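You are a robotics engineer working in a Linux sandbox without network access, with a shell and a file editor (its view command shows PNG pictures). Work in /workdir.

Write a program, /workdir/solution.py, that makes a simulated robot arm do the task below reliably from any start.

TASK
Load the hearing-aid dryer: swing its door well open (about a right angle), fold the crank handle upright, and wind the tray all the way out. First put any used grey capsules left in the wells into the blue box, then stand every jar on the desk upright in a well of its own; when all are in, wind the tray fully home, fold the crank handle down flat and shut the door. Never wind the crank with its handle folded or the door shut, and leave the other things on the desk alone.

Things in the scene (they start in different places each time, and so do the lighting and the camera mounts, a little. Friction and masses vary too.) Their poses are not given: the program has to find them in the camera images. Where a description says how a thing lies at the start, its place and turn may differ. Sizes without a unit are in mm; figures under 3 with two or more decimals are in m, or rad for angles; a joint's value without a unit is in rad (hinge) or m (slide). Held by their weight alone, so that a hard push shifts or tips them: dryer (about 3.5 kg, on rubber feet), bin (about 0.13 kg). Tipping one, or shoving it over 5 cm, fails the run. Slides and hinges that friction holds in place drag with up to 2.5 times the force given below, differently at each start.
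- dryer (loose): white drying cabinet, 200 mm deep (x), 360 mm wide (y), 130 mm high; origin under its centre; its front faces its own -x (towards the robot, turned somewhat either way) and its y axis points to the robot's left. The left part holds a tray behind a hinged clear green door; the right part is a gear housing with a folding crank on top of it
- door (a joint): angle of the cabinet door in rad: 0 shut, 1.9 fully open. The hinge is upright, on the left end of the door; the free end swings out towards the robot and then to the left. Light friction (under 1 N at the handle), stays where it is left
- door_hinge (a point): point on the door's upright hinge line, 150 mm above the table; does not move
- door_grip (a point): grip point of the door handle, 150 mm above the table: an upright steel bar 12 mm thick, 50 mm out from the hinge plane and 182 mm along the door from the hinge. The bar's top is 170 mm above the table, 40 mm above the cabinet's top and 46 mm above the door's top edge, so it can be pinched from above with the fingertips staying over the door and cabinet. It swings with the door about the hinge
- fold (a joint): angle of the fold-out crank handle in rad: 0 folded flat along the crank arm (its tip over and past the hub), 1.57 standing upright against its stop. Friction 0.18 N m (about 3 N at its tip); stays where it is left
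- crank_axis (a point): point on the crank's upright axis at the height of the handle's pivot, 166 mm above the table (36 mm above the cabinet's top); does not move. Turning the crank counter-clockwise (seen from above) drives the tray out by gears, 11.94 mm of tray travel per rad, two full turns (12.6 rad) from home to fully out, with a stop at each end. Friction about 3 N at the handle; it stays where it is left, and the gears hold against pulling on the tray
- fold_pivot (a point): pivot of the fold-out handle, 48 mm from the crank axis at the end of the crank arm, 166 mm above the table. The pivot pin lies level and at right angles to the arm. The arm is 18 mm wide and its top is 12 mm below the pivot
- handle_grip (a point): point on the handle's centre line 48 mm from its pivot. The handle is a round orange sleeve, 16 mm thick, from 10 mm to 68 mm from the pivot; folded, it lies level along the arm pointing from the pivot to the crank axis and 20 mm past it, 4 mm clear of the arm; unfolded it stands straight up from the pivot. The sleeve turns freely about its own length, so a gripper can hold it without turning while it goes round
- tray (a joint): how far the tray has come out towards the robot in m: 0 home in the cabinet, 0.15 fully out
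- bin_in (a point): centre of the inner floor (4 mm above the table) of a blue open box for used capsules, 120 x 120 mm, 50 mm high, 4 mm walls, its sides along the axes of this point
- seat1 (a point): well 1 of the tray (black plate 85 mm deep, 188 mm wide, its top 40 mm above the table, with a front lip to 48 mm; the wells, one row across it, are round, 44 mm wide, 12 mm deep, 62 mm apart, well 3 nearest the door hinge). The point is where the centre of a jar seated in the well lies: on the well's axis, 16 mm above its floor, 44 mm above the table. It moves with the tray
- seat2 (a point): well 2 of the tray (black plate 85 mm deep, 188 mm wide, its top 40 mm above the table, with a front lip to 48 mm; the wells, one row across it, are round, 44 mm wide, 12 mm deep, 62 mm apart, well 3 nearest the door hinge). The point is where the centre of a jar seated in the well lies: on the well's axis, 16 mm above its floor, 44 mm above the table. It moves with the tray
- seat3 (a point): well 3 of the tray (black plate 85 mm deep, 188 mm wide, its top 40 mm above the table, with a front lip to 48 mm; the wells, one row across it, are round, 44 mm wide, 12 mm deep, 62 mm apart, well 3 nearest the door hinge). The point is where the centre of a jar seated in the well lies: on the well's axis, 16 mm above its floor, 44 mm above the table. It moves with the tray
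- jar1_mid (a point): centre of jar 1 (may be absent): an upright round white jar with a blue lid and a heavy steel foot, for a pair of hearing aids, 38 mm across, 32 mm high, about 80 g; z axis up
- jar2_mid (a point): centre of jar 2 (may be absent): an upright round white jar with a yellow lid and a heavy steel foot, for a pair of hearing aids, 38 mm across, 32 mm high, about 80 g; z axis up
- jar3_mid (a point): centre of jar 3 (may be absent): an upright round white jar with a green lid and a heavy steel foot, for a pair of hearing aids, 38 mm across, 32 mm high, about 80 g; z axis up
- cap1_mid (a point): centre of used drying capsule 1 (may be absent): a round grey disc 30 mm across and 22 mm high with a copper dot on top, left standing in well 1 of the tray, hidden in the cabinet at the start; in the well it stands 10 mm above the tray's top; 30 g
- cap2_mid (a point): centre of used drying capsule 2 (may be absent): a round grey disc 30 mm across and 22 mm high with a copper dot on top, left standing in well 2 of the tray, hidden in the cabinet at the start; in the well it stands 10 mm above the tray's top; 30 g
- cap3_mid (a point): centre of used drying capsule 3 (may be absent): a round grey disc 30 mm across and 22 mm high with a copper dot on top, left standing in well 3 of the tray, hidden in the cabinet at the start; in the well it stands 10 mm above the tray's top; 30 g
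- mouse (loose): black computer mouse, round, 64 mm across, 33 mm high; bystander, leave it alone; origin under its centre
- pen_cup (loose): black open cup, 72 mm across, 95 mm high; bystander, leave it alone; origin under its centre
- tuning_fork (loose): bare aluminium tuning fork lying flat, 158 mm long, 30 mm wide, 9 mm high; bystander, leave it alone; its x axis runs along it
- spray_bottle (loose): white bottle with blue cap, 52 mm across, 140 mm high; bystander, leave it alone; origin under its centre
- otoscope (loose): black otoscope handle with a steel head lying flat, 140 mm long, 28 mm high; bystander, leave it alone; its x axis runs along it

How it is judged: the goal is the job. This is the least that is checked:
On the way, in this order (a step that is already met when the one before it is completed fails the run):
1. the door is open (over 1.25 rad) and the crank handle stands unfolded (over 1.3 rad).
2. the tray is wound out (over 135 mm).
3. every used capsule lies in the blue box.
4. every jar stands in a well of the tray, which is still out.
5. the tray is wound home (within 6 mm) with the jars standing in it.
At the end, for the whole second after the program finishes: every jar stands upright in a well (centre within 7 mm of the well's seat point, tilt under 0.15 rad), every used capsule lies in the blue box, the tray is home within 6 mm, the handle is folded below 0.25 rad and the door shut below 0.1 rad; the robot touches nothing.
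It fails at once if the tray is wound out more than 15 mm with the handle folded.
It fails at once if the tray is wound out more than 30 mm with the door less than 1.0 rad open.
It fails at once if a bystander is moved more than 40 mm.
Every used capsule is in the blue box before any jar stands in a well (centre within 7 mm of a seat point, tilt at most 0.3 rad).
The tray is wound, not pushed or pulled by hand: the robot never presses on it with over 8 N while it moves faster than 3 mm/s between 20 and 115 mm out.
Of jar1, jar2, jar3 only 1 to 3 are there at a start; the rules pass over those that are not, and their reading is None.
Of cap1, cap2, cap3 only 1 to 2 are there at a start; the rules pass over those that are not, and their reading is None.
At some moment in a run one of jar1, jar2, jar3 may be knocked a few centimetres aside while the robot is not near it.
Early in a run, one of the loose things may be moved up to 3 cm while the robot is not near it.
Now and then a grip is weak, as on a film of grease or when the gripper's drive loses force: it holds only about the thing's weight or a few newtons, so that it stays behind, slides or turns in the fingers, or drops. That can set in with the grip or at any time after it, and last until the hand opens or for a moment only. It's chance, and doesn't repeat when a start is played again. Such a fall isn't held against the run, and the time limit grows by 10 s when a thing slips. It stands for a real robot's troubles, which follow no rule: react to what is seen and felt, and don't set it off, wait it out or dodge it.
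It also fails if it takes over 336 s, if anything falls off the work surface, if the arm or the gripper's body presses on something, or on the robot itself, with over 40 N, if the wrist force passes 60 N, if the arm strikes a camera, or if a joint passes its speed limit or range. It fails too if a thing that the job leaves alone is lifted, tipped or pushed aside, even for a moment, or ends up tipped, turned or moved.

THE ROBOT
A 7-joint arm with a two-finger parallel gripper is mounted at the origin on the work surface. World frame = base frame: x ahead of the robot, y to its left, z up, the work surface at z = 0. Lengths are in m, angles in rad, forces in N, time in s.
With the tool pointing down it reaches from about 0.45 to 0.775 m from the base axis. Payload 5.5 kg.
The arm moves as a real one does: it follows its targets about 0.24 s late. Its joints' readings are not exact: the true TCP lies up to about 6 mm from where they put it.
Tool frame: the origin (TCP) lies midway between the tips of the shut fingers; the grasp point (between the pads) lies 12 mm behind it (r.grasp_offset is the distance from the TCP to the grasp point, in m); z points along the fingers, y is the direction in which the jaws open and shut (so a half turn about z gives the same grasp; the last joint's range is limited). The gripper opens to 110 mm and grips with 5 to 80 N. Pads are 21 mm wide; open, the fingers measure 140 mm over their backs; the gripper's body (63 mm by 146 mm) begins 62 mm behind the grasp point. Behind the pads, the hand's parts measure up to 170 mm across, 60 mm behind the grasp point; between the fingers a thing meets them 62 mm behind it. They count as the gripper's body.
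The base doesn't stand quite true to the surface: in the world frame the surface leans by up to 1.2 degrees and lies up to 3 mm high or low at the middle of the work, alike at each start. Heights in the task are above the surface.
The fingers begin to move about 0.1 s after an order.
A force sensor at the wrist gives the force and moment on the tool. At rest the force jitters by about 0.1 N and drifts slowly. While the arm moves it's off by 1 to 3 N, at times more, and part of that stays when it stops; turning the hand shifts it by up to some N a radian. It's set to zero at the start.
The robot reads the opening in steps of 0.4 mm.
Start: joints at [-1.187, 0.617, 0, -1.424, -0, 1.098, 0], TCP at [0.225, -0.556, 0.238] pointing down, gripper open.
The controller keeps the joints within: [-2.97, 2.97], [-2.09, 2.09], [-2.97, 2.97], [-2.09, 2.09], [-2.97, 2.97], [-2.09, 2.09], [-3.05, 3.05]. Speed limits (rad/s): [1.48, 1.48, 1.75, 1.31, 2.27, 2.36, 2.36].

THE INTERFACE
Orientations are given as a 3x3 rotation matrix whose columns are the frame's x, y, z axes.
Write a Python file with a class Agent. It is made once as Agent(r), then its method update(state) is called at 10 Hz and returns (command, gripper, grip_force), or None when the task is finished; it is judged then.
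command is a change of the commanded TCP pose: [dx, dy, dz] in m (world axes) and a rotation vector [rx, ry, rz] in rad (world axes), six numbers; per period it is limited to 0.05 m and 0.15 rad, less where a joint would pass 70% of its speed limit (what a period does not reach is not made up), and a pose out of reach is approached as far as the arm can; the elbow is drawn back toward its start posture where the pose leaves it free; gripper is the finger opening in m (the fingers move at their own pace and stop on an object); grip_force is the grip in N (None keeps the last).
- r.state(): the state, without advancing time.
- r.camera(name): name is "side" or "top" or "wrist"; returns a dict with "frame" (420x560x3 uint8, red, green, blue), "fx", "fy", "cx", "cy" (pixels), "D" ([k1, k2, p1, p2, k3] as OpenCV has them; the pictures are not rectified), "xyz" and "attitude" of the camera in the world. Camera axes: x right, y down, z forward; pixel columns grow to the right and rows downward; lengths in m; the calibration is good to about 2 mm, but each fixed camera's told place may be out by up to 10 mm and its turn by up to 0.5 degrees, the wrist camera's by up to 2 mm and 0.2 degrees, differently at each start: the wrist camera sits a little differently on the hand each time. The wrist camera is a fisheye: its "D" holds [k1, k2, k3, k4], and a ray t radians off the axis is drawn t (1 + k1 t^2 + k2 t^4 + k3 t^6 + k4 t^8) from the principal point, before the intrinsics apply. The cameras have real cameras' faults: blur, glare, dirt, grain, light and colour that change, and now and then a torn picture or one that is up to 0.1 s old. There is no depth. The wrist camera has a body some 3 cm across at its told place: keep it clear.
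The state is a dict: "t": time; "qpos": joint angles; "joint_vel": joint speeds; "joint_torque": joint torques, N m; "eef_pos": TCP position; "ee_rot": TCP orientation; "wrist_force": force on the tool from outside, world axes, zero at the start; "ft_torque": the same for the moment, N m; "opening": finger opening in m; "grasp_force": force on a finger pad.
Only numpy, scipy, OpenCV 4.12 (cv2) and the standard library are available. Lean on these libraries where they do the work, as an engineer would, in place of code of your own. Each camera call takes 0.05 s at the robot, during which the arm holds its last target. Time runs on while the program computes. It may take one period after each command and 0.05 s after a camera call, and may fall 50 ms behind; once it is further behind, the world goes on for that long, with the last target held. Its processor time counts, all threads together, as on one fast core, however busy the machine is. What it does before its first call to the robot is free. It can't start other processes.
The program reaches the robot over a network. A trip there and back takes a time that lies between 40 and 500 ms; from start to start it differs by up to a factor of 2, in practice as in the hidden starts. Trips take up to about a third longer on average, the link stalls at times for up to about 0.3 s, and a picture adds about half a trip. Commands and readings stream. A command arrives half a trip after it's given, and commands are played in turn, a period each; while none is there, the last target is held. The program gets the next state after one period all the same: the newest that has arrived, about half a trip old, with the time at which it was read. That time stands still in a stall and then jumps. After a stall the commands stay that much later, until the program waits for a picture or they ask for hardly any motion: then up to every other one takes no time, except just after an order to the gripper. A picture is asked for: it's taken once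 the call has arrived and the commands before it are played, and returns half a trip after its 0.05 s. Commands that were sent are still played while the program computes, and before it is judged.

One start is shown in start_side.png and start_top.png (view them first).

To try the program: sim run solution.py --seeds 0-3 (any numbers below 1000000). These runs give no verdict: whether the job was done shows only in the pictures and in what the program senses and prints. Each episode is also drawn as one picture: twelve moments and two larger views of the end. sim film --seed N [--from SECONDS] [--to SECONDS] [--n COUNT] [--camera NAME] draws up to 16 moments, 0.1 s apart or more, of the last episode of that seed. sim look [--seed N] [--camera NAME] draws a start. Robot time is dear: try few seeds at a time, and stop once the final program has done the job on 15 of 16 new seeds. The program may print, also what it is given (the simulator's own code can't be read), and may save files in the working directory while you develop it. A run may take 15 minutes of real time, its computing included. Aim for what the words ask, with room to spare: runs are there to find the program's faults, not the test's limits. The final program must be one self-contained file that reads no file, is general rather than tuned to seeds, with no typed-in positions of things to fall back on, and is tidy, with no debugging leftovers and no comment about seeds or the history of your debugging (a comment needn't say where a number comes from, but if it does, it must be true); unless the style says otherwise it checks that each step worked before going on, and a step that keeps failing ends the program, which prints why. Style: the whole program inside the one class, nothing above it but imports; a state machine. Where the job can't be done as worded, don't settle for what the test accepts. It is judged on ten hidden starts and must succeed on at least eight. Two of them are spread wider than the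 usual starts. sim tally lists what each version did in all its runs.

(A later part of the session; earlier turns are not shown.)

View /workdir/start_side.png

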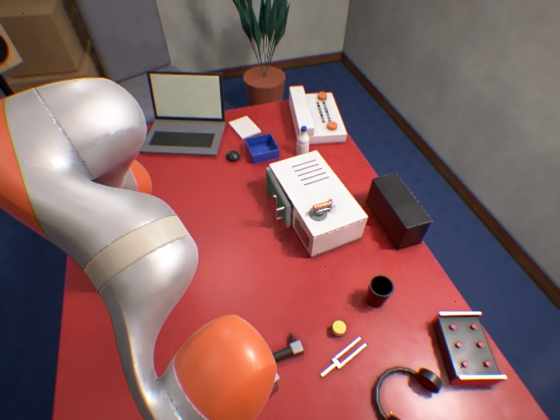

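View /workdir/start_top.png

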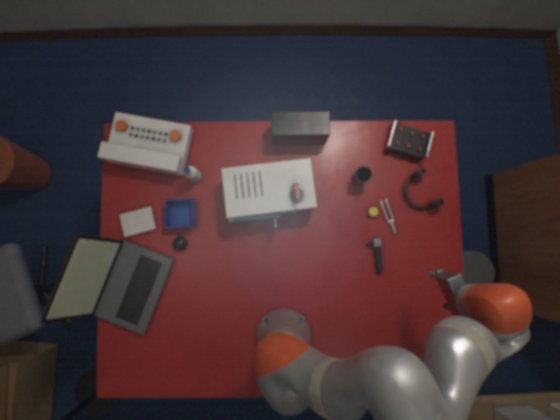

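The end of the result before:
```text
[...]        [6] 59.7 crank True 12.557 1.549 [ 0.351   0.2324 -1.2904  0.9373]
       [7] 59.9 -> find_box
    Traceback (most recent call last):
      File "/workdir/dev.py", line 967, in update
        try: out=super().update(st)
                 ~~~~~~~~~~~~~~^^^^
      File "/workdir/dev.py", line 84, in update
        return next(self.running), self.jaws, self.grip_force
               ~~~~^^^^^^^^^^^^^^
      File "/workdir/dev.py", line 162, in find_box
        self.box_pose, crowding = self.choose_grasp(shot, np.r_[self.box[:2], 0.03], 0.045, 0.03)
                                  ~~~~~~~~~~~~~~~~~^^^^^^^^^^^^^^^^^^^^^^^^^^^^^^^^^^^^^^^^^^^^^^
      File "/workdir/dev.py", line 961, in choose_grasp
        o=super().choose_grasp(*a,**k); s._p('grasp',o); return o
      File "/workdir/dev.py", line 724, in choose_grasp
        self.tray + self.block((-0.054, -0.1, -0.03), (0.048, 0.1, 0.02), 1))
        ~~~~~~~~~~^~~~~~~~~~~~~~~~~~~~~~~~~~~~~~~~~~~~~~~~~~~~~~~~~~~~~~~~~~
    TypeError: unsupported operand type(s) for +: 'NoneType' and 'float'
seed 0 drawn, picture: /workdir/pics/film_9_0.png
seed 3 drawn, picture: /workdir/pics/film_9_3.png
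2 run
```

```bash
cd /workdir; python3 - <<'E'
from ed import Ed
e=Ed()
e.rep('''        return self.retry(fault) if fault else self.find_box
''','''        self.tray = self.TRAY_HOME - [self.GEAR * self.crank, 0, 0]
        return self.retry(fault) if fault else self.find_box
''')
e.rep("(np.pi / 2, 0.09)","(np.pi / 2, 0.075)")
e.rep("0.016, 35)","0.016, 25)")
e.save()
E
./run.sh 3 1 touch.txt | tail -n +22
```

```text
       [6] 59.0 crank True 12.558 1.545 [ 0.5542  0.1839 -1.1426  0.3633]
       [7] 59.2 -> find_box
       [8] 63.9 grasp (array([-0.1662,  0.4231,  0.03  , -1.8326,  0.    ]), np.float32(0.016135622))
       [8] 63.9 -> inspect_tray
       [9] 67.1 fit tray [-0.1842  0.0666  0.0381] 0.72
       [9] 67.1 spots copper []
       [9] 67.1 spots copper [(0.29, [-0.186, 0.068, 0.048])]
       [9] 67.1 fit copper [-0.187   0.0671  0.0481] 0.9
       [9] 67.1 spots copper [(0.29, [-0.188, 0.127, 0.048])]
       [9] 67.1 fit copper [-0.1878  0.127   0.0481] 0.48
       [9] 67.1 -> pick_capsule
       [9] 71.6 touch 43.1 43.1 [ 0.  -0.1 -0. ]
       [9] 72.7 touch 42.1 42.1 [-0.2 -0.1  0.3]
       [9] 73.9 touch 41.1 41.1 [-0.1 -0.5 -0.1]
       [9] 75.1 touch 40.1 40.1 [-0.  -0.3  0.2]
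       [9] 76.3 touch 39.1 39.5 [-9.1 -1.7 30.3]
       [9] 79.1 take None 0.0293 15.0 [-0.4 -0.   1.4]
       [9] 79.1 -> box_capsule
       [10] 86.8 -> inspect_tray
       [11] 90.1 fit tray [-0.1841  0.0666  0.0378] 0.74
       [11] 90.1 spots copper []
       [11] 90.1 spots copper []
       [11] 90.1 spots copper [(0.29, [-0.187, 0.128, 0.048])]
       [11] 90.1 fit copper [-0.1877  0.1272  0.0478] 0.48
       [11] 90.1 -> pick_capsule
       [11] 93.8 take None 0.0293 15.0 [-0.6 -0.1  1.5]
       [11] 93.8 -> box_capsule
       [12] 101.1 -> inspect_tray
       [13] 104.2 fit tray [-0.1841  0.0665  0.0381] 0.74
       [13] 104.2 spots copper []
       [13] 104.2 spots copper []
       [13] 104.2 spots copper []
       [13] 104.2 -> find_jars
       [14] 107.7 spots blue [(0.25, [-0.181, -0.291, 0.032]), (0.03, [-0.041, -0.099, 0.032]), (0.03, [-0.215, 0.034, 0.032])]
       [14] 107.7 fit blue [-0.1822 -0.2905  0.032 ] 1.0
       [14] 107.7 spots yellow [(0.15, [-0.089, -0.332, 0.032]), (0.01, [-0.2, -0.099, 0.032])]
       [14] 107.7 fit yellow [-0.0898 -0.3306  0.032 ] 1.0
       [14] 107.7 spots green [(0.16, [-0.2, -0.099, 0.032])]
       [14] 107.7 fit green [-0.1997 -0.0993  0.032 ] 1.0
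       [14] 107.7 -> pick_jar
       [15] 110.6 spots green [(0.19, [-0.2, -0.097, 0.032])]
       [15] 110.6 fit green [-0.1992 -0.0983  0.032 ] 0.81
       [15] 110.6 grasp (array([-0.1992, -0.0983,  0.018 , -1.5708,  0.    ]), np.float32(0.0))
       [16] 112.8 spots green [(0.08, [-0.199, -0.098, 0.032])]
       [16] 112.8 fit green [-0.2    -0.0975  0.032 ] 0.6
       [16] 115.3 take None 0.0376 15.0 [-0.1  0.2  2.3]
       [16] 115.3 -> place_jar
       [17] 119.2 spots green []
    119 s, place_jar: the green jar slipped from the fingers; trying again.
       [17] 119.2 -> find_jars
       [18] 123.0 spots blue [(0.25, [-0.181, -0.291, 0.032]), (0.03, [-0.044, -0.096, 0.032]), (0.03, [-0.212, 0.034, 0.032])]
       [18] 123.0 fit blue [-0.1822 -0.2905  0.032 ] 1.0
       [18] 123.0 spots yellow [(0.15, [-0.089, -0.332, 0.032]), (0.02, [-0.191, 0.151, 0.032])]
       [18] 123.0 fit yellow [-0.0898 -0.3306  0.032 ] 1.0
       [18] 123.0 spots green [(0.25, [-0.191, 0.144, 0.032])]
       [18] 123.0 fit green [-0.1904  0.1372  0.032 ] 0.44
       [18] 123.0 -> pick_jar
       [19] 126.1 spots green [(0.27, [-0.183, 0.128, 0.032])]
       [19] 126.1 fit green [-0.1866  0.1254  0.032 ] 0.29
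    126 s, pick_jar: the green jar is not where it was; trying again.
       [19] 126.1 -> find_jars
       [20] 129.2 spots blue [(0.25, [-0.181, -0.291, 0.032]), (0.03, [-0.044, -0.099, 0.032]), (0.03, [-0.212, 0.034, 0.032])]
       [20] 129.2 fit blue [-0.1821 -0.2905  0.032 ] 1.0
       [20] 129.2 spots yellow [(0.15, [-0.089, -0.332, 0.032]), (0.02, [-0.191, 0.151, 0.032])]
       [20] 129.2 fit yellow [-0.0899 -0.3307  0.032 ] 1.0
       [20] 129.2 spots green [(0.25, [-0.191, 0.144, 0.032])]
       [20] 129.2 fit green [-0.1904  0.1369  0.032 ] 0.44
       [20] 129.2 -> pick_jar
       [21] 132.4 spots green [(0.27, [-0.183, 0.127, 0.032])]
       [21] 132.4 fit green [-0.1866  0.1255  0.032 ] 0.31
    132 s, pick_jar: the green jar is not where it was; trying again.
       [21] 132.4 -> find_jars
       [22] 135.4 spots blue [(0.25, [-0.181, -0.291, 0.032]), (0.03, [-0.041, -0.101, 0.032]), (0.03, [-0.212, 0.034, 0.032])]
       [22] 135.4 fit blue [-0.1822 -0.2906  0.032 ] 1.0
       [22] 135.4 spots yellow [(0.16, [-0.089, -0.332, 0.032]), (0.02, [-0.191, 0.151, 0.032])]
       [22] 135.4 fit yellow [-0.09   -0.3307  0.032 ] 1.0
       [22] 135.4 spots green [(0.25, [-0.191, 0.144, 0.032])]
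       [22] 135.4 fit green [-0.1904  0.1366  0.032 ] 0.46
       [22] 135.4 -> pick_jar
       [23] 138.4 spots green [(0.27, [-0.183, 0.127, 0.032])]
       [23] 138.4 fit green [-0.1857  0.1244  0.032 ] 0.31
    138 s, pick_jar: the green jar is not where it was; trying again.
       [23] 138.4 -> find_jars
       [24] 141.8 spots blue [(0.25, [-0.181, -0.291, 0.032]), (0.03, [-0.212, 0.037, 0.032]), (0.02, [-0.17, 0.037, 0.032])]
       [24] 141.8 fit blue [-0.1821 -0.2906  0.032 ] 1.0
       [24] 141.8 spots yellow [(0.15, [-0.091, -0.332, 0.032]), (0.02, [-0.191, 0.151, 0.032])]
       [24] 141.8 fit yellow [-0.0899 -0.3307  0.032 ] 1.0
       [24] 141.8 spots green [(0.25, [-0.191, 0.144, 0.032])]
       [24] 141.8 fit green [-0.1902  0.137   0.032 ] 0.44
       [24] 141.8 -> pick_jar
       [25] 144.8 spots green [(0.27, [-0.183, 0.127, 0.032])]
       [25] 144.8 fit green [-0.1865  0.1252  0.032 ] 0.29
    145 s, pick_jar: the green jar is not where it was; trying again.
       [25] 144.8 -> find_jars
       [26] 147.8 spots blue [(0.25, [-0.181, -0.291, 0.032]), (0.03, [-0.215, 0.037, 0.032]), (0.02, [-0.174, 0.041, 0.032])]
       [26] 147.8 fit blue [-0.1822 -0.2907  0.032 ] 1.0
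       [26] 147.8 spots yellow [(0.15, [-0.091, -0.332, 0.032]), (0.02, [-0.191, 0.151, 0.032])]
       [26] 147.8 fit yellow [-0.0899 -0.3307  0.032 ] 1.0
       [26] 147.8 spots green [(0.25, [-0.191, 0.144, 0.032])]
       [26] 147.8 fit green [-0.1903  0.1368  0.032 ] 0.46
       [26] 147.8 -> pick_jar
       [27] 150.9 spots green [(0.27, [-0.183, 0.127, 0.032])]
       [27] 150.9 fit green [-0.1852  0.1242  0.032 ] 0.31
    Giving up, pick_jar keeps failing: the green jar is not where it was.
       [27] 150.9 -> None
seed 3 drawn, picture: /workdir/pics/film_10_3.png
1 run
```

```bash
cd /workdir; python3 mont.py data/s3.pkl 8 10 12 15 16 17
```

View /workdir/m.png

```text
28
```

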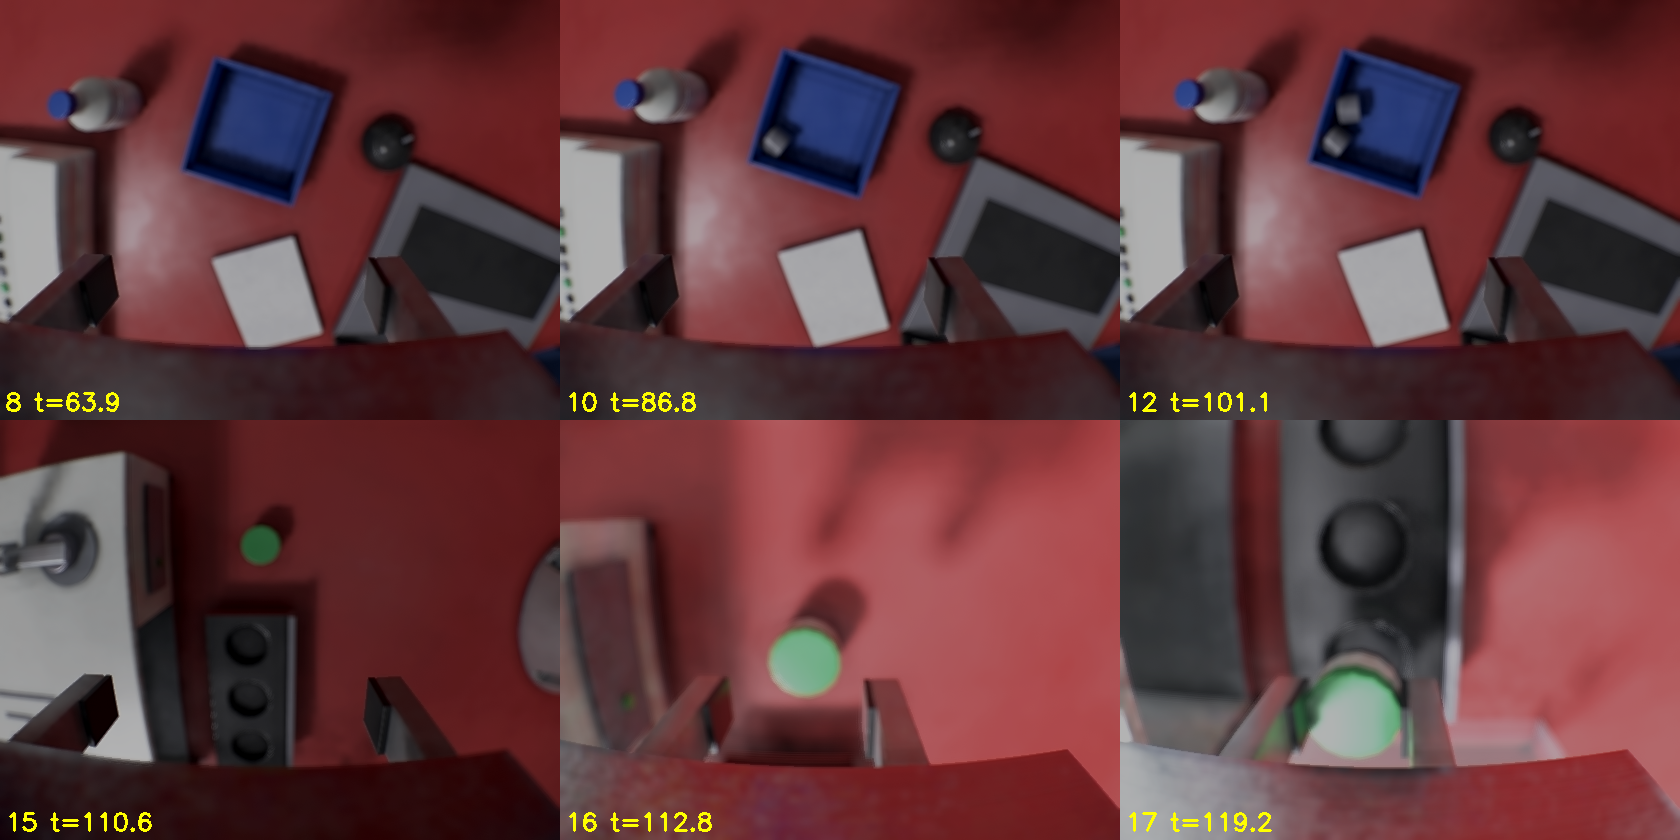

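```bash
cd /workdir; cat > t6.py <<'E'
from off import *
sh,_=load('s3')
for i,c0 in ((14,[-.2,-.099,.032]),(15,[-.2,-.099,.032]),(16,[-.2,-.099,.032]),(17,None),(19,[-.186,.125,.06])):
    a,s=ag(sh[i])
    if c0 is None: c0=a.to_local(s['tcp'])+[0,0,.014]; print(c0)
    for f in ('green',None):
        print(i,f,a.fit_disc(s,f,c0,.019),a.fit_disc(s,f,c0,.019,.01))
s11,_=load('s11')
for c in (sh[9],sh[11],sh[13],sh[17],s11[7],s11[8],s11[9]):
    a,s=ag(c); a.tray=np.array([-.185,.067,.04])
    o=a.rectangle((0, 0, 0), (0.085, 0.188), 20)[20:]
    print(a.fit_tray(s,.003),a.tray,end=' ')
    a.tray=np.array([-.185,.067,.04])
    W=np.vstack([a.circle((0,y,0),.022,32) for y in(-.062,0,.062)])
    s['lg']=-np.log(s['image'][...,1]+10)
    print(a.fit_edges([s],'lg',W,lambda x,p,_:p+x,a.tray,[.003]*3,(5,3)),end=' ')
    s['lin']=-((s['image'][...,0]/255)**2.2-(s['image'][...,1]/255)**2.2)*20
    print(a.fit_edges([s],'lin',o,lambda x,p,_:p+x,a.tray,[.003]*3,(8,4)))
for i in (8,10,12,9):
    a,s=ag(sh[i]); r,g,b=cv2.split(s['image']); s['n']=(np.minimum(r,g)+5)/(s['image'].max(2)+5)
    print([(round(float(k),2),p.round(3).tolist()) for k,p in a.find_spots(s,'n',np.r_[a.box[:2],.02] if i!=9 else a.tray,.3,.014)[:6]])
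print([(round(float(k),2),p.round(3).tolist()) for k,p in a.find_spots(s,'grey',a.tray,.1,.014)[:6]])
E
python3 t6.py
```

```text
14 green (array([-0.1997, -0.0993,  0.032 ]), np.float64(1.0)) (array([-0.2031, -0.0964,  0.0155]), np.float64(1.0))
14 None (array([-0.1997, -0.0982,  0.032 ]), np.float64(0.9375)) (array([-0.198 , -0.0995,  0.0391]), np.float64(0.9583333333333334))
15 green (array([-0.1992, -0.0983,  0.032 ]), np.float64(0.8125)) (array([-0.1989, -0.0973,  0.0187]), np.float64(1.0))
15 None (array([-0.199, -0.097,  0.032]), np.float64(1.0)) (array([-0.1993, -0.0973,  0.0372]), np.float64(1.0))
16 green (array([-0.2   , -0.0976,  0.032 ]), np.float64(0.5833333333333334)) (array([-0.1983, -0.0951,  0.0246]), np.float64(1.0))
16 None (array([-0.1985, -0.0967,  0.032 ]), np.float64(0.8125)) (array([-0.1986, -0.0972,  0.0337]), np.float64(0.9166666666666666))
[-0.1842  0.1285  0.0991]
17 green (array([-0.1855,  0.1267,  0.0991]), np.float64(0.6842105263157895)) (array([-0.1851,  0.1249,  0.1032]), np.float64(0.8235294117647058))
17 None (array([-0.1837,  0.129 ,  0.0991]), np.float64(0.7222222222222222)) (array([-0.1837,  0.1297,  0.0978]), np.float64(0.7368421052631579))
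19 green (array([-0.1869,  0.1257,  0.06  ]), np.float64(0.3541666666666667)) (array([-0.1873,  0.1273,  0.1005]), np.float64(1.0))
19 None (array([-0.1842,  0.1284,  0.06  ]), np.float64(0.9791666666666666)) (array([-0.1848,  0.1282,  0.069 ]), np.float64(1.0))
True [-0.1842  0.0666  0.038 ] (array([-0.1848,  0.0673,  0.0374]), np.float64(0.7395833333333334)) (array([-0.1852,  0.067 ,  0.0397]), np.float64(0.95))
True [-0.1841  0.0666  0.0379] (array([-0.1847,  0.0674,  0.0373]), np.float64(0.6875)) (array([-0.1851,  0.067 ,  0.0394]), np.float64(0.95))
True [-0.1841  0.0666  0.038 ] (array([-0.1843,  0.0676,  0.0353]), np.float64(0.71875)) (array([-0.1851,  0.067 ,  0.0395]), np.float64(0.9333333333333333))
True [-0.1848  0.067   0.0415] (array([-0.1843,  0.0669,  0.0353]), np.float64(0.5714285714285714)) (array([-0.1849,  0.0662,  0.0396]), np.float64(0.6296296296296297))
True [-0.1851  0.0687  0.04  ] (array([-0.1855,  0.0687,  0.0392]), np.float64(0.7708333333333334)) (array([-0.1872,  0.0684,  0.0447]), np.float64(0.9))
True [-0.185   0.0688  0.0391] (array([-0.1852,  0.0687,  0.0381]), np.float64(0.6041666666666666)) (array([-0.1865,  0.0686,  0.0421]), np.float64(0.9833333333333333))
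True [-0.1849  0.069   0.0388] (array([-0.1845,  0.0694,  0.0377]), np.float64(0.6145833333333334)) (array([-0.1862,  0.0689,  0.0413]), np.float64(0.9666666666666667))
[(0.17, [-0.311, 0.441, 0.02]), (0.14, [0.018, 0.398, 0.02]), (0.03, [-0.129, 0.436, 0.02]), (0.03, [-0.267, 0.412, 0.02]), (0.03, [-0.256, 0.438, 0.02]), (0.02, [-0.223, 0.517, 0.02])]
[(0.52, [-0.115, 0.444, 0.02]), (0.18, [-0.311, 0.442, 0.02]), (0.13, [0.018, 0.395, 0.02]), (0.07, [-0.282, 0.67, 0.02]), (0.03, [-0.254, 0.441, 0.02]), (0.02, [-0.264, 0.414, 0.02])]
[(0.56, [-0.131, 0.409, 0.02]), (0.55, [-0.115, 0.444, 0.02]), (0.18, [-0.311, 0.442, 0.02]), (0.13, [0.018, 0.395, 0.02]), (0.06, [-0.282, 0.67, 0.02]), (0.03, [-0.254, 0.441, 0.02])]
[(0.21, [-0.215, 0.144, 0.04]), (0.2, [-0.157, 0.144, 0.04]), (0.14, [-0.162, 0.037, 0.04]), (0.13, [-0.16, 0.098, 0.04]), (0.13, [-0.265, 0.202, 0.04]), (0.11, [-0.153, -0.013, 0.04])]
[(1.34, [-0.185, 0.069, 0.04]), (1.22, [-0.185, 0.13, 0.04]), (0.75, [-0.16, 0.098, 0.04]), (0.72, [-0.16, 0.037, 0.04]), (0.6, [-0.211, 0.041, 0.04]), (0.52, [-0.209, 0.098, 0.04])]
```

```bash
cd /workdir; python3 - <<'E'
from ed import Ed
e=Ed()
e.between("        self.tray = None  ","        self.failures = {}",'''        self.tray = None       # Centre of the tray's top.
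        self.box = None        # (x, y, yaw) of the blue box.
        self.box_pose = None   # Hand pose for letting go in the box's middle.
        self.tidy_shots = []   # The desk as it was before any capsule was carried over it.
        self.capsules = []     # Tops of the capsules that stand in the wells.
        self.capsule_count = self.boxed = 0
        self.jars = None       # Colour -> lid, for the jars not yet in a well.
        self.known_jars = set()
        self.jar = None        # Colour of the jar being handled.
        self.seated = {}       # Colour -> well.
        self.rim_hits = 0

''')
e.between("    def inspect_tray(self):","    def wind_home(self):",'''    def find_box(self):
        """Find the blue box in a fixed camera, then measure it from above."""
        camera = ("top", "side")[self.attempt() % 2]
        size = (self.BOX_SIDE, self.BOX_SIDE)
        self.box = self.find_rectangle(self.shoot(camera), "blue", size, self.BOX_HEIGHT, 0.8)
        self.box_view = [self.box[0], self.box[1] + 0.01, 0.32, self.TRAY_YAW, 0]
        shot = yield from self.look(self.box_view)
        self.box, quality = self.fit_edges(
            [shot], "blue", self.rectangle((0, 0, self.BOX_HEIGHT), size, 15),
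            lambda x, points, _: self.turned(points * [x[3], x[3], 1], *x[:3]),
            [*self.find_rectangle(shot, "blue", size, self.BOX_HEIGHT, 0.8), 1], [0.005, 0.005, 0.05, 0.02], (6, 3))
        self.box = self.box[:3]
        if quality < 0.5:
            yield from self.look_at_crank()
            return self.retry("the blue box is not found")
        self.tidy_shots = [shot, self.shoot("top"), self.shoot("side")]
        # Low in the box where there is room for the hand, otherwise with its body above all bystanders.
        self.box_pose, crowding = self.choose_grasp(shot, np.r_[self.box[:2], 0.028], 0.04, slack=0.02)
        if crowding > 0:
            self.box_pose[2:] = 0.078, self.TRAY_YAW, 0
        return self.check_wells

    def check_wells(self):
        """Count the capsules, and go on to the jars only when all are in the box."""
        shot = yield from self.look_at_tray()
        if not shot:
            return self.retry("the tray is not seen where the crank should have brought it")
        tops = (self.find_capsule_in_well(shot, well) for well in range(3))
        self.capsules = [top for top in tops if top is not None]
        self.capsule_count = max(self.capsule_count, len(self.capsules) + self.boxed, 1)
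        if self.capsules:
            return self.pick_capsule
        return self.find_jars if self.boxed == self.capsule_count else self.pick_stray_capsule

    def pick_capsule(self):
        pose = np.r_[self.capsules[0][:2], self.tray[2] + 0.0033, self.TRAY_YAW, 0]
        pose[0] = max(pose[0], self.tray[0] - 0.004)  # Keeps the outer finger off the tray's lip.
        self.jaws = 0.041
        yield from self.move(self.at_height(pose, 0.10), self.at_height(pose, 0.058), speed=0.15)
        fault = yield from self.pick_up(pose, 2 * self.CAPSULE_RADIUS, speed=0.025)
        return self.retry(fault, self.check_wells) if fault else self.box_capsule

    def pick_stray_capsule(self):
        """Pick up a capsule that has fallen on the tray or on the desk."""
        shot = yield from self.look_at_tray()
        spot = shot and self.find_capsule_on_tray(shot)
        if spot is None:
            yield from self.rise(0.22)
            shots = [(yield from self.look(self.box_view)), self.shoot("top"), self.shoot("side")]
            if self.count_boxed(shots[0]) > self.boxed:
                self.boxed += 1
                return self.check_wells
            for guess in self.find_new_things(shots)[:3]:
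                shot = yield from self.look(self.view_of(guess))
                spot = self.find_capsule_on_desk(shot, guess)
                if spot is not None:
                    break
            else:
                return self.retry("a capsule is missing")
        tilts = (0, 0.45, -0.45) if spot[2] < self.tray[2] else (0,)
        pose, crowding = self.choose_grasp(shot, spot, 0.05, tilts)
        if crowding == np.inf:
            return self.retry("there is no room to grip the fallen capsule")
        self.jaws = 0.05
        yield from self.rise(0.19)
        yield from self.move(self.at_height(pose, 0.19), pose + [0, 0, 0.04, 0, 0], speed=0.12)
        fault = yield from self.pick_up(pose, 2 * self.CAPSULE_RADIUS, tolerance=0.011)
        return self.retry(fault, self.check_wells) if fault else self.box_capsule

    def box_capsule(self):
        width = self.state["opening"]
        aside = self.turned([0.02 * (-1) ** self.boxed, 0, 0], 0, 0, self.box_pose[3])
        pose = self.box_pose + np.r_[aside, 0, 0]
        if any(np.linalg.norm(other[:2] - pose[:2]) < 0.06 for other in self.box_contents):
            pose[2] = max(pose[2], 0.048)
        yield from self.move(self.at_height(self.pose(), 0.20), self.at_height(pose, 0.20),
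                             self.at_height(pose, 0.085), speed=0.2)
        held = self.holds(width, 0.01)
        if held:
            self.zero_force()
            yield from self.move(pose, speed=0.07, limit=5)
        yield from self.let_go(max(0.04, width + 0.004), 0.2)
        seen = self.count_boxed((yield from self.look(self.box_view)))
        if not held and seen <= self.boxed:
            return self.retry("the capsule slipped from the fingers", self.check_wells)
        self.boxed += 1
        return self.find_jars if self.boxed == self.capsule_count == 2 else self.check_wells

    def find_jars(self):
        """Search the desk, each time from another side, for jars that are not in a well."""
        first = self.jars is None
        self.searches += 1
        yield from self.rise(0.26)
        shot = yield from self.look([-0.16, (-0.08, -0.2)[self.searches % 2], 0.40, 0, 0])
        fixed = self.tidy_shots[1:] if first else []
        self.jars = self.locate_jars(shot, fixed)
        if self.known_jars - {*self.jars, *self.seated}:
            yield from self.move(self.box_view)
            self.jars = self.locate_jars(shot, [self.shoot("top"), self.shoot("side")])
        if self.jars:
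            return self.pick_jar
        if not self.seated or self.known_jars - set(self.seated):
            return self.retry("a jar is missing or has fallen over")
        return self.wind_home

    def pick_jar(self):
        self.jar = min(self.jars, key=lambda colour: np.linalg.norm(self.jars[colour] - self.tray))
        yield from self.rise(0.19)
        for aside in (0, -0.09):  # Glare that hides a lid moves with the viewpoint.
            shot = yield from self.look(self.view_of(self.jars[self.jar] + [0, aside, 0]))
            lid = self.find_lid(shot, self.jar, self.jars[self.jar], 0.12)
            if lid is not None:
                break
        else:
            return self.retry(f"the {self.jar} jar is not where it seemed to be", self.find_jars)
        self.known_jars.add(self.jar)
        self.jars[self.jar] = lid
        opening = 0.056
        pose, crowding = self.choose_grasp(shot, lid - [0, 0, self.JAR_GRIP], opening, (0, 0.4))
        if crowding == np.inf:
            return self.retry(f"there is no room to grip the {self.jar} jar")
        shot = yield from self.look(self.at_height(pose, 0.18), pose + [0, 0, 0.055, 0, 0], opening=opening)
        closer, quality = self.fit_lid(shot, lid)
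        if quality > 0.5:
            pose[:2] = closer[:2]
        elif not self.covers_desk(shot, lid, 0.014):
            return self.retry(f"the {self.jar} jar has moved")
        fault = yield from self.pick_up(pose, 2 * self.JAR_RADIUS)
        self.rim_hits = 0
        return self.retry(fault) if fault else self.carry_jar

    def carry_jar(self):
        """Bring the jar, round the cabinet's corner, over the farthest free well."""
        lifted = self.at_height(self.pose(), 0.125)
        lane = np.r_[min(lifted[0], self.tray[0]), lifted[1:]]
        over = np.r_[self.well(self.free_well())[:2], 0.125, self.TRAY_YAW, lifted[4]]
        yield from self.move(lifted, lane, over, self.at_height(over, 0.085), speed=0.2)
        return self.seat_jar

    def seat_jar(self):
        if not self.holds(2 * self.JAR_RADIUS, 0.008):
            return self.retry(f"the {self.jar} jar slipped from the fingers", self.find_jars)
        # See how the jar really sits in the fingers. After meeting the rim, try a little aside.
        above = self.pose()
        expected = above[:3] + [0, 0, self.JAR_GRIP]
        lid, quality = self.fit_lid(self.shoot("wrist"), expected, 0.003)
        nudge = 0.003 * np.array([(0, 0, 0), (0, 1, 0), (0, -1, 0), (1, 0, 0), (-1, 0, 0)][self.rim_hits % 5])
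        well = self.free_well()
        shift = self.well(well) + [0, 0, self.JAR_HEIGHT] + nudge - (lid if quality > 0.5 else expected)
        on_rim = above + np.r_[shift, 0, 0]
        lowest = self.tray[2] + 0.004
        yield from self.move(on_rim + [0, 0, 0.005, 0, 0], speed=0.06)
        self.zero_force()
        self.grip_force = 8  # Lets a jar that meets the rim slide rather than press.
        if not (yield from self.move(self.at_height(on_rim, max(on_rim[2] - 0.004, lowest)), speed=0.012, limit=3)):
            self.rim_hits += 1
            yield from self.move(above, speed=0.06)
            return self.retry(f"the {self.jar} jar met the rim of its well")
        depth = self.WELL_DEPTH - 0.0015
        yield from self.move(self.at_height(on_rim, max(on_rim[2] - depth, lowest)), speed=0.015, limit=3)
        yield from self.let_go(0.047, 0.10)
        self.seated[self.jar] = well
        return self.check_jar

    def check_jar(self):
        shot = yield from self.look_at_tray()
        if not shot:
            return self.retry("the tray is not recognised")
        seat = self.well(self.seated[self.jar]) + [0, 0, self.JAR_HEIGHT - self.WELL_DEPTH]
        lid, quality = self.fit_lid(shot, seat)
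        if quality < 0.4 or np.linalg.norm(lid - seat) > 0.005 or not self.stands_out(shot, seat):
            del self.seated[self.jar]
            self.jars[self.jar] = seat
            return self.retry(f"the {self.jar} jar is not seated", self.pick_jar)
        del self.jars[self.jar]
        if self.jars:
            return self.pick_jar
        return self.wind_home if len(self.seated) == len(self.COLOURS) else self.find_jars

''')
e.rep('''        self.rim_hits = 0

''','''        self.searches = self.rim_hits = 0

''')
e.rep('''        self.box_pose = None ''','''        self.box_view = None   # Hand pose for looking into the box.
        self.box_contents = []
        self.box_pose = None ''')
e.rep('''[self.failures.get("find_dryer", 0) % 2]''','[self.attempt() % 2]')
e.rep('''    def retry(self''','''    def attempt(self):
        """How often the present state has failed."""
        return self.failures.get(self.step.__name__, 0)

    def retry(self''')
e.rep("self.failures.get(name, 0) + 1","self.attempt() + 1")
e.rep("MAX_FAILURES = 5","MAX_FAILURES = 6")
e.rep("    CAPSULE_RADIUS,","    JAR_GRIP = 0.014  # How far below the lid's top the fingertips go.\n    CAPSULE_RADIUS,")
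e.rep("def take(self, pose, width, force, speed=0.06):","def take(self, pose, width, force, speed=0.06, tolerance=0.004):")
e.rep('''        if not self.holds(width):
            return f"the jaws''','''        if not self.holds(width, tolerance):
            return f"the jaws''')
e.rep('''    def let_go(''','''    def pick_up(self, pose, width, speed=0.06, tolerance=0.004):
        """Take a loose thing and lift it a little; if that fails, back off with open jaws."""
        opening = self.jaws
        fault = yield from self.take(pose, width, 20, speed, tolerance)
        if not fault:
            yield from self.move(pose + [0, 0, 0.025, 0, 0], speed=0.05)
            if not self.holds(width, tolerance):
                fault = "the load slipped from the fingers as they rose"
        if fault:
            yield from self.let_go(opening, 0.11)
        return fault

    def let_go(''')
e.between("    def level_with(","    def rise(",'''    @staticmethod
    def at_height(pose, height):
        return np.r_[pose[:2], height, pose[3:]]

''')
e.rep('''            pose[2] = height
            yield from self.travel(pose, speed=speed)''','''            yield from self.travel(self.at_height(pose, height), speed=speed)''')
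e.between("    def fit_tray(","    def find_spots(",'''    def free_well(self):
        return max(set(range(3)) - set(self.seated.values()))

    def look_at_tray(self):
        """A picture of the wound-out tray to which it has been fitted anew, or None."""
        expected = self.TRAY_HOME - [self.GEAR * self.crank, 0, 0]
        view = np.array([expected[0], expected[1] + 0.035, 0.16 + 0.02 * self.attempt(), self.TRAY_YAW, 0])
        yield from self.rise(0.16)
        shot = yield from self.look(self.at_height(view, min(self.pose()[2], 0.26)), view)
        outline = self.rectangle((-0.003, 0, 0), (0.091, 0.188), 20)
        outline[:20, :, 2] += 0.008  # The front lip.
        tray, quality = self.fit_edges([shot], "tray", outline, lambda x, points, _: points + x,
                                       expected, [0.003, 0.003, 0.002], (10, 6, 4))
        if quality < 0.4:
            return None
        # Blur makes the black plate look smaller, and so lower, than it is.
        self.tray = np.r_[tray[:2], max(tray[2] + 0.001, expected[2])]
        return shot

    # ------------------------------------------------------------------ finding the loose things

    def view_of(self, point):
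        """The hand pose from which the camera looks down on point and its surroundings."""
        return [point[0], point[1] + 0.055, 0.27, self.TRAY_YAW, 0]

''')
e.between("    def fit_disc(","    @staticmethod\n    def turned",'''    def fit_disc(self, shot, feature, centre, radius, height_spread=1e-4):
        return self.fit_edges([shot], feature, self.circle((0, 0, 0), radius, 48),
                              lambda x, points, _: points + x, centre,
                              [0.005, 0.005, height_spread], (10, 5, 3))

    def fit_lid(self, shot, centre, height_spread=1e-4):
        return self.fit_disc(shot, None, centre, self.JAR_RADIUS + 0.0002, height_spread)

    def slide(self, shot, point, height):
        """The point at height on the line of sight through point."""
        eye = self.to_local(shot["xyz"])
        return eye + (point - eye) * (height - eye[2]) / (point[2] - eye[2])

    def over_tray(self, point):
        return np.all(np.abs(point - self.tray)[:2] < (0.052, 0.1))

    def find_lid(self, shot, colour, centre, reach):
        """Top of the lid of an upright jar of the given colour within reach of centre, or None."""
        centre = np.r_[centre[:2], self.JAR_HEIGHT]
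        for strength, spot in self.find_spots(shot, colour, centre, reach, self.JAR_RADIUS)[:3]:
            raised = self.slide(shot, spot, self.tray[2] + self.JAR_HEIGHT - self.WELL_DEPTH / 2)
            if strength > 0.06:
                lid, quality = self.fit_lid(shot, raised if self.over_tray(raised) else spot)
                if quality > 0.5:
                    return lid
        return None

    def locate_jars(self, shot, fixed):
        """Lids of the unseated jars that the wrist's picture shows, or both fixed cameras' do."""
        centre = np.r_[self.to_local([0.5, 0, 0])[:2], self.JAR_HEIGHT]
        jars = {}
        for colour in (colour for colour in self.COLOURS if colour not in self.seated):
            lid = self.find_lid(shot, colour, centre, 0.6)
            if lid is None and fixed:
                top, side = ([spot for strength, spot in self.find_spots(view, colour, centre, 0.6, self.JAR_RADIUS)
                              if strength > 0.06] for view in fixed)
                lid = next((a for a in top for b in side if np.linalg.norm(a - b) < 0.035
                            and np.linalg.norm(a[:2] - self.box[:2]) > 0.1), None)
            if lid is not None:
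                jars[colour] = lid
        return jars

    def ring_values(self, shot, feature, centre, radius):
        return self.sample(self.feature(shot, feature), self.project(shot, self.circle(centre, radius, 24)))

    def covers_desk(self, shot, centre, radius):
        """Whether none of the desk's red shows on a circle."""
        return self.ring_values(shot, "red", centre, radius).max() < 0.15

    def stands_out(self, shot, top):
        """Whether something lighter than the black tray has its top there."""
        inner, outer = (np.median(self.ring_values(shot, "light", top, radius)) for radius in (0.008, 0.028))
        return inner - outer > 0.2

    def find_capsule_in_well(self, shot, well):
        top = self.well(well) + [0, 0, self.CAPSULE_HEIGHT - self.WELL_DEPTH]
        for strength, spot in self.find_spots(shot, "copper", top, 0.009, 0.009)[:1]:
            if strength > 0.05:
                return self.fit_disc(shot, "copper", spot, 0.009)[0]
        if self.stands_out(shot, top):  # Glare can bleach the copper dot.
            centre, quality = self.fit_disc(shot, "white", top, self.CAPSULE_RADIUS + 0.0005)
            if quality > 0.7 and np.linalg.norm(centre - top) < 0.008:
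                return centre
        return None

    def find_capsule_on_tray(self, shot):
        """Where the fingertips should go for a capsule that lies anyhow on the tray, or None."""
        for strength, spot in self.find_spots(shot, "grey", self.tray + [0, 0, 0.018], 0.11, 0.014):
            if strength > 0.25 and self.over_tray(spot) and self.stands_out(shot, spot):
                return np.r_[spot[:2], self.tray[2] + 0.011]
        return None

    def find_capsule_on_desk(self, shot, guess):
        for strength, spot in self.find_spots(shot, "neutral", guess, 0.04, 0.014)[:1]:
            if strength > 0.2:
                return np.r_[spot[:2], 0.011]
        return None

    def find_new_things(self, shots):
        """Small grey things on the desk that the tidy pictures do not show, clearest first."""
        centre = np.r_[(self.tray[:2] + self.box[:2]) / 2, 0.02]
        found = []
        for shot, tidy in zip(shots, self.tidy_shots):
            shot["new"] = np.maximum(self.feature(shot, "neutral") - self.feature(tidy, "neutral"), 0)
            found += [spot for spot in self.find_spots(shot, "new", centre, 0.5, 0.016)
                      if spot[0] > 0.06 and not self.in_box(spot[1]) and not self.over_tray(spot[1])]
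        return [point for _, point in sorted(found, key=lambda spot: -spot[0])]

    def in_box(self, point):
        offset = self.turned(point - np.r_[self.box[:2], 0], 0, 0, -self.box[2])
        return np.abs(offset[:2]).max() < self.BOX_SIDE / 2

    def count_boxed(self, shot):
        spots = self.find_spots(shot, "neutral", np.r_[self.box[:2], 0.024], 0.08, 0.014)
        self.box_contents = [spot for strength, spot in spots if strength > 0.2 and self.in_box(spot)]
        return len(self.box_contents)

''')
e.between("    def obstacles(self):","    # ------------------------------------------------------------------ image tools",'''    def obstacles(self):
        """Known things as upright blocks: x, y, yaw, half length, half width, height."""
        wall = self.BOX_SIDE / 2 - 0.002
        return [(0, 0, 0, *np.divide(self.CABINET, 2), self.CABINET_TOP),
                (*self.CRANK[:2], 0, 0.03, 0.03, 0.16),
                (*self.handle_point(self.crank, self.fold, 0)[:2], 0, 0.012, 0.012, 0.235),
                (*self.door_point(self.door, 0.102, 0.009, 0)[:2], -self.door, 0.007, 0.102, 0.124),
                (*self.door_point(self.door, 0.182, 0.035, 0)[:2], -self.door, 0.021, 0.006, 0.17),
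                (*self.tray[:2], 0, 0.0425, 0.094, 0.04),
                (self.tray[0] - 0.0455, self.tray[1], 0, 0.003, 0.094, 0.048),
                *((*self.turned([wall, 0, 0], *self.box[:2], yaw)[:2], yaw, 0.002, wall, self.BOX_HEIGHT)
                  for yaw in self.box[2] + np.arange(4) * np.pi / 2)]

    def clutter_maps(self, shot, tcp):
        """Images of what it costs to put the hand's body, and its fingers, where bystanders show."""
        redness, brightness = self.feature(shot, "red"), shot["image"][..., 0]
        foreign = (redness < 0.4 * np.percentile(redness[shot["clear"]], 70)) & shot["clear"]
        for known in (self.cylinder(np.r_[tcp[:2], 0], 0.024, tcp[2] + 0.018),
                      self.turned(self.block((-0.067, -0.067, 0), (0.067, 0.067, 0.054), 1), *self.box),
                      self.tray + self.block((-0.054, -0.1, -0.03), (0.048, 0.1, 0.02), 1),
                      self.block((-0.104, -0.184, 0), (0.104, 0.184, self.CABINET_TOP), 0.04)):
            foreign &= ~self.silhouette(shot, known)
        # Glare is foreign too, but neither dark nor sharp. Only broad things can be tall.
        dark = foreign & (brightness < 0.7 * np.median(brightness[shot["clear"]]))
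        sharp = foreign & (cv2.morphologyEx(redness, cv2.MORPH_GRADIENT, self.disc(5)) > 0.12)
        broad, broad_dark = (cv2.morphologyEx(mask.astype(np.uint8), cv2.MORPH_OPEN, self.disc(20))
                             for mask in (foreign, dark))
        return (broad + 100.0 * broad_dark).astype(np.float32), 50 * (dark | sharp).astype(np.float32)

    def choose_grasp(self, shot, tcp, opening, tilts=(0,), slack=0.0):
        """The hand pose at tcp that keeps best clear of everything, and how crowded it still is.

        Crowding is 0 with room all round and infinite if the hand would touch a known thing.
        slack is how far the hand may be shifted across the jaws.
        """
        tall_map, low_map = self.clutter_maps(shot, tcp)
        mount = (shot["xyz"] - shot["tcp"]) @ shot["hand"]
        body = self.block((-0.032 - slack, -0.073, -0.072), (0.032 + slack, 0.073, -0.072))
        finger = self.block((-0.011, opening / 2, -0.012), (0.011, opening / 2 + 0.015, 0), 0.004)
        solid = np.vstack([body, finger, finger * [1, -1, 1], mount + self.block([-0.018] * 3, [0.018] * 3, 0.02)])
        body_room = self.block((-0.044 - slack, -0.085, -0.072), (0.044 + slack, 0.085, -0.072))
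        finger_room = self.block((-0.017, opening / 2, -0.012), (0.017, opening / 2 + 0.022, 0), 0.004)
        rooms = ((tall_map, body_room), (low_map, np.vstack([finger_room, finger_room * [1, -1, 1]])))
        blocks = [((x, y, 0), Rotation.from_euler("z", yaw).as_matrix(), size)
                  for x, y, yaw, *size in self.obstacles()]

        def crowding(yaw, tilt):
            axes = self.hand_axes(yaw, tilt)
            points = tcp + solid @ axes.T
            gap = min((np.abs((points - middle) @ turn) - size).max(axis=1).min() for middle, turn, size in blocks)
            if gap < 0.002:
                return np.inf
            return (max(0, 0.01 - gap) / 0.005) ** 2 + sum(
                self.sample(chart, self.project(shot, tcp + room[None] @ axes.T)).mean() for chart, room in rooms)

        yaws = self.TRAY_YAW + np.arange(-16, 40) * np.pi / 24
        options = [(yaw, tilt) for yaw in yaws if abs(yaw - self.bearing(tcp)) < 2.8 for tilt in tilts]
        best = min(options, key=lambda x: crowding(*x) + 0.001 * abs(x[0] - self.TRAY_YAW) + 5 * abs(x[1]))
        return np.r_[tcp, best], crowding(*best)

''')
e.between('''            if name == "white":''','''        return shot[name]''','''            most = np.maximum(np.maximum(r, g), b)

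            def tint(excess):
                return np.maximum(excess, 0) / (most + 30)

            shot[name] = {
                "white": lambda: g / 255,
                "light": lambda: np.log(np.maximum(g, b) + 20),
                "grey": lambda: np.log(np.minimum(r, g) + 20),
                "neutral": lambda: (np.minimum(r, g) + 5) / (most + 5),
                "tray": lambda: (0.7 * g - r) / 255,
                "red": lambda: tint(r - g),
                "blue": lambda: tint(b - np.maximum(r, g)),
                "green": lambda: tint(g - np.maximum(r, b)),
                "yellow": lambda: tint(g - b - 0.7 * np.abs(r - g)),
                "orange": lambda: tint(np.minimum(g - b, 3 * (r - g))),
                "copper": lambda: tint(r - b),
            }[name]()
''')
e.save()
e=Ed('harness.txt'); e.rep("'unboxed',","'capsule_count','box_view','known_jars',"); e.save()
E
cat > t7.py <<'E'
from off import *
for f,o in (('s11',7),):
    sh,_=load(f)
    a,s=ag(sh[o+3]); a.tray=a.TRAY_HOME-[.15,0,0]; size=(.12,.12)
    b,q=a.fit_edges([s], "blue", a.rectangle((0, 0, .05), size, 15),lambda x, points, _: a.turned(points * [x[3], x[3], 1], *x[:3]),[*a.find_rectangle(s, "blue", size, .05, 0.8), 1], [0.005, 0.005, 0.05, 0.02], (6, 3)); print(b,q); a.box=b[:3]
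    t=time.process_time();print(a.choose_grasp(s,np.r_[a.box[:2],.028],.04,slack=.02),time.process_time()-t, a.count_boxed(s))
    fx=[ag(sh[o+k],a=a)[1] for k in(4,5)]; a.tidy_shots=[s]+fx; print(a.find_new_things([s]+fx))
    t=time.process_time();print(a.locate_jars(s,fx),a.locate_jars(ag(sh[o+6],a=a)[1],fx),time.process_time()-t)
    s=ag(sh[o+7],a=a)[1]; l=a.find_lid(s,'blue',[-.16,-.17,.032],.45); t=time.process_time();print(l,a.choose_grasp(s,l-[0,0,.014],.056,(0,.4)),time.process_time()-t,a.covers_desk(s,l,.014),a.covers_desk(s,l+[.008,0,0],.014))
    s=ag(sh[o+2],a=a)[1]; print(a.find_capsule_on_tray(s),[a.find_capsule_in_well(s,w) for w in range(3)],[a.stands_out(s,a.well(w)) for w in range(3)])
E
python3 t7.py && ./run.sh 3 | tail -n +22
```

```text
[-0.1782  0.3422 -0.2377  1.0128] 1.0
(array([-0.1782,  0.3422,  0.028 , -1.0472,  0.    ]), np.float32(0.0)) 0.06894281800000002 0
[]
{'blue': array([-0.1761, -0.2322,  0.032 ])} {'blue': array([-0.1685, -0.2396,  0.032 ])} 2.9156921990000004
[-0.1684 -0.2404  0.032 ] (array([-0.1684, -0.2404,  0.018 , -1.5708,  0.    ]), np.float32(0.0)) 0.08203905600000017 True False
[-0.185   0.0093  0.051 ] [array([-0.1841,  0.0092,  0.05  ]), None, array([-0.1838,  0.1309,  0.05  ])] [np.True_, np.False_, np.True_]
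       [6] 58.5 crank True 12.563 1.549 [ 0.5528  0.18   -0.922   0.3789]
       [7] 58.8 -> find_box
       [8] 63.2 fit blue [-0.1686  0.4225 -0.3197  0.9979] 0.97
       [10] 63.6 grasp (array([-0.1686,  0.4225,  0.028 , -1.5708,  0.    ]), np.float32(0.0))
       [10] 63.6 -> check_wells
       [11] 66.7 fit tray [-0.1841  0.0668  0.0383] 0.71
       [11] 66.7 spots copper []
       [11] 66.7 spots copper [(0.29, [-0.186, 0.067, 0.05])]
       [11] 66.7 fit copper [-0.1868  0.0672  0.05  ] 1.0
       [11] 66.7 spots copper [(0.3, [-0.187, 0.128, 0.05])]
       [11] 66.7 fit copper [-0.1876  0.1269  0.05  ] 0.54
       [11] 66.7 -> pick_capsule
       [11] 70.5 take None 0.0297 1.0 [-0.  -0.1 -0.1]
    73 s, pick_capsule: the load slipped from the fingers as they rose; trying again.
       [11] 73.0 -> check_wells
       [12] 74.9 fit tray [-0.1842  0.0668  0.0382] 0.74
       [12] 74.9 spots copper []
       [12] 74.9 spots copper [(0.29, [-0.188, 0.067, 0.05])]
       [12] 74.9 fit copper [-0.1874  0.0671  0.05  ] 0.98
       [12] 74.9 spots copper [(0.29, [-0.188, 0.128, 0.05])]
       [12] 74.9 fit copper [-0.1876  0.1268  0.05  ] 0.52
       [12] 74.9 -> pick_capsule
       [12] 78.4 take None 0.0293 20.0 [-0.2 -0.1  1.1]
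       [12] 79.7 -> box_capsule
       [13] 89.3 spots neutral [(0.19, [-0.162, 0.402, 0.024]), (0.08, [-0.158, 0.367, 0.024]), (0.04, [-0.123, 0.437, 0.024])]
       [13] 89.3 -> check_wells
       [14] 92.4 fit tray [-0.1842  0.0668  0.0383] 0.71
       [14] 92.4 spots copper []
       [14] 92.4 spots copper []
       [14] 92.4 spots copper [(0.29, [-0.188, 0.128, 0.05])]
       [14] 92.4 fit copper [-0.1877  0.1267  0.05  ] 0.5
       [14] 92.4 -> pick_capsule
       [14] 95.9 take None 0.0293 20.0 [-0.3 -0.2  1.9]
       [14] 97.2 -> box_capsule
       [15] 106.5 spots neutral [(0.28, [-0.162, 0.444, 0.024]), (0.27, [-0.162, 0.402, 0.024]), (0.06, [-0.158, 0.367, 0.024])]
       [15] 106.5 -> find_jars
       [16] 110.5 spots blue [(0.24, [-0.181, -0.292, 0.032]), (0.03, [-0.046, -0.087, 0.032]), (0.03, [-0.214, 0.093, 0.032])]
       [16] 110.5 fit None [-0.1821 -0.2902  0.032 ] 0.77
       [16] 110.5 spots yellow [(0.15, [-0.089, -0.33, 0.032]), (0.02, [-0.2, -0.099, 0.032])]
       [16] 110.5 fit None [-0.0887 -0.3301  0.032 ] 0.9
       [16] 110.5 spots green [(0.17, [-0.2, -0.099, 0.032])]
       [16] 110.5 fit None [-0.1992 -0.0978  0.032 ] 1.0
       [16] 110.5 -> pick_jar
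       [17] 113.7 spots green [(0.19, [-0.199, -0.098, 0.032])]
       [17] 113.7 fit None [-0.1989 -0.097   0.032 ] 1.0
       [17] 113.7 grasp (array([-0.1989, -0.097 ,  0.018 , -1.5708,  0.    ]), np.float32(0.0))
       [18] 116.0 fit None [-0.1983 -0.0963  0.032 ] 0.92
       [18] 118.3 take None 0.0376 20.0 [-0.2  0.   1.5]
       [18] 119.6 -> carry_jar
       [19] 122.7 fit None [-0.1835  0.1298  0.0963] 0.79
       [19] 122.7 -> seat_jar
       [19] 125.1 guarded True [-0.1848  0.1278  0.0567] [ 0.4 -0.1  0.6] peak 0.9
       [19] 126.1 guarded True [-0.1848  0.1278  0.0502] [ 0.3 -0.4  0.4] peak 0.9
       [19] 127.1 -> check_jar
       [20] 128.8 fit tray [-0.1838  0.0665  0.0379] 0.75
       [20] 128.8 fit None [-0.1847  0.1272  0.06  ] 0.96
       [20] 128.8 -> pick_jar
       [21] 131.8 spots blue [(0.24, [-0.182, -0.29, 0.032])]
       [21] 131.8 fit None [-0.181  -0.2899  0.032 ] 1.0
       [21] 131.8 grasp (array([-0.181 , -0.2899,  0.018 , -1.5708,  0.    ]), np.float32(0.0))
       [22] 134.3 fit None [-0.1801 -0.2897  0.032 ] 0.71
       [22] 136.5 take None 0.0376 20.0 [-0.4  0.4  2.4]
       [22] 137.7 -> carry_jar
       [23] 141.6 fit None [-0.1832  0.0664  0.0977] 0.68
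       [23] 141.6 -> seat_jar
       [23] 144.0 guarded True [-0.1844  0.0667  0.0553] [ 0.1  0.2 -0.4] peak 0.7
       [23] 145.0 guarded True [-0.1844  0.0667  0.0488] [-0.1  0.  -0.3] peak 0.6
       [23] 146.0 -> check_jar
       [24] 147.8 fit tray [-0.1841  0.0666  0.038 ] 0.72
       [24] 147.8 fit None [-0.1846  0.0664  0.06  ] 0.94
       [24] 147.8 -> pick_jar
       [25] 151.2 spots yellow [(0.19, [-0.089, -0.33, 0.032])]
       [25] 151.2 fit None [-0.0873 -0.3302  0.032 ] 1.0
       [25] 151.2 grasp (array([-0.0873, -0.3302,  0.018 , -2.4871,  0.    ]), np.float32(0.0))
       [26] 155.2 fit None [-0.0867 -0.3297  0.032 ] 0.98
       [26] 157.6 take None 0.0376 20.0 [-0.5  0.4  1.9]
       [26] 158.8 -> carry_jar
       [27] 163.7 fit None [-0.1839  0.0056  0.0978] 0.83
       [27] 163.7 -> seat_jar
       [27] 166.4 guarded True [-0.1843  0.0037  0.0552] [ 0.1 -0.3 -0.6] peak 0.8
       [27] 167.4 guarded True [-0.1843  0.0037  0.0487] [ 0.1 -0.5 -0.2] peak 0.6
       [27] 168.4 -> check_jar
       [28] 170.7 fit tray [-0.184   0.0668  0.0376] 0.72
       [28] 170.7 fit None [-0.1847  0.0042  0.06  ] 0.92
       [28] 170.7 -> wind_home
       [29] 176.0 fit white [ 0.655  -0.0079  0.0023 -0.0483 -0.0017  0.006  -0.0001] 1.0
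       [29] 176.0 crank True 12.566 1.548 [ 0.6124  0.1775 -0.9276  0.311 ]
       [29] 179.7 take None 0.0154 25.0 [-0.3  0.7  1. ]
       [29] 194.7 guide (None, 146) min [-5.5 -3.9 -5.1] max [3.1 4.6 3.8] end [-0.3  2.4 -0.8] open 0.0154 0.0154
       [30] 197.2 fit white [ 0.655  -0.008   0.0023 -0.0478 -0.0016  0.0062 -0.0002] 1.0
       [30] 197.2 crank True -0.0 1.548 [ 0.5657  0.1773 -0.9272  0.3288]
       [30] 197.2 -> fold_handle
       [31] 197.7 fit white [ 0.6549 -0.0079  0.0024 -0.048  -0.0016  0.0063 -0.0002] 1.0
       [31] 197.7 crank True 0.001 1.549 [ 0.6263  0.1784 -0.9031  0.3273]
       [31] 201.2 take None 0.0154 12.0 [0.1 1.9 0.8]
       [31] 205.1 guide (None, 37) min [-7.8  0.6  0.7] max [ 8.4  1.9 11.7] end [-7.1  1.1  9.6] open 0.0154 0.0154
       [32] 208.1 fit white [ 0.6549 -0.008   0.0024 -0.0477 -0.0016  0.0065 -0.0002] 1.0
       [32] 208.1 crank True -0.014 0.078 [ 0.5701  0.1765 -0.7967  0.0015]
       [32] 208.1 -> shut_door
       [33] 213.9 fit white [ 0.6544 -0.0093  0.0026 -0.0494 -0.0015  0.0065  0.0006] 1.0
       [33] 213.9 door 1.65 -> 1.6380000000000017
       [33] 219.3 take None 0.0115 12.0 [-0.2 -0.2  0.1]
       [33] 225.4 guide (None, 42) min [-1.5 -0.2 -6.6] max [ 5.  10.9  5.6] end [-0.1 10.9  3. ] open 0.0115 0.0115
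    Done
       [33] 226.7 -> None
seed 3 drawn, picture: /workdir/pics/film_11_3.png
1 run
```

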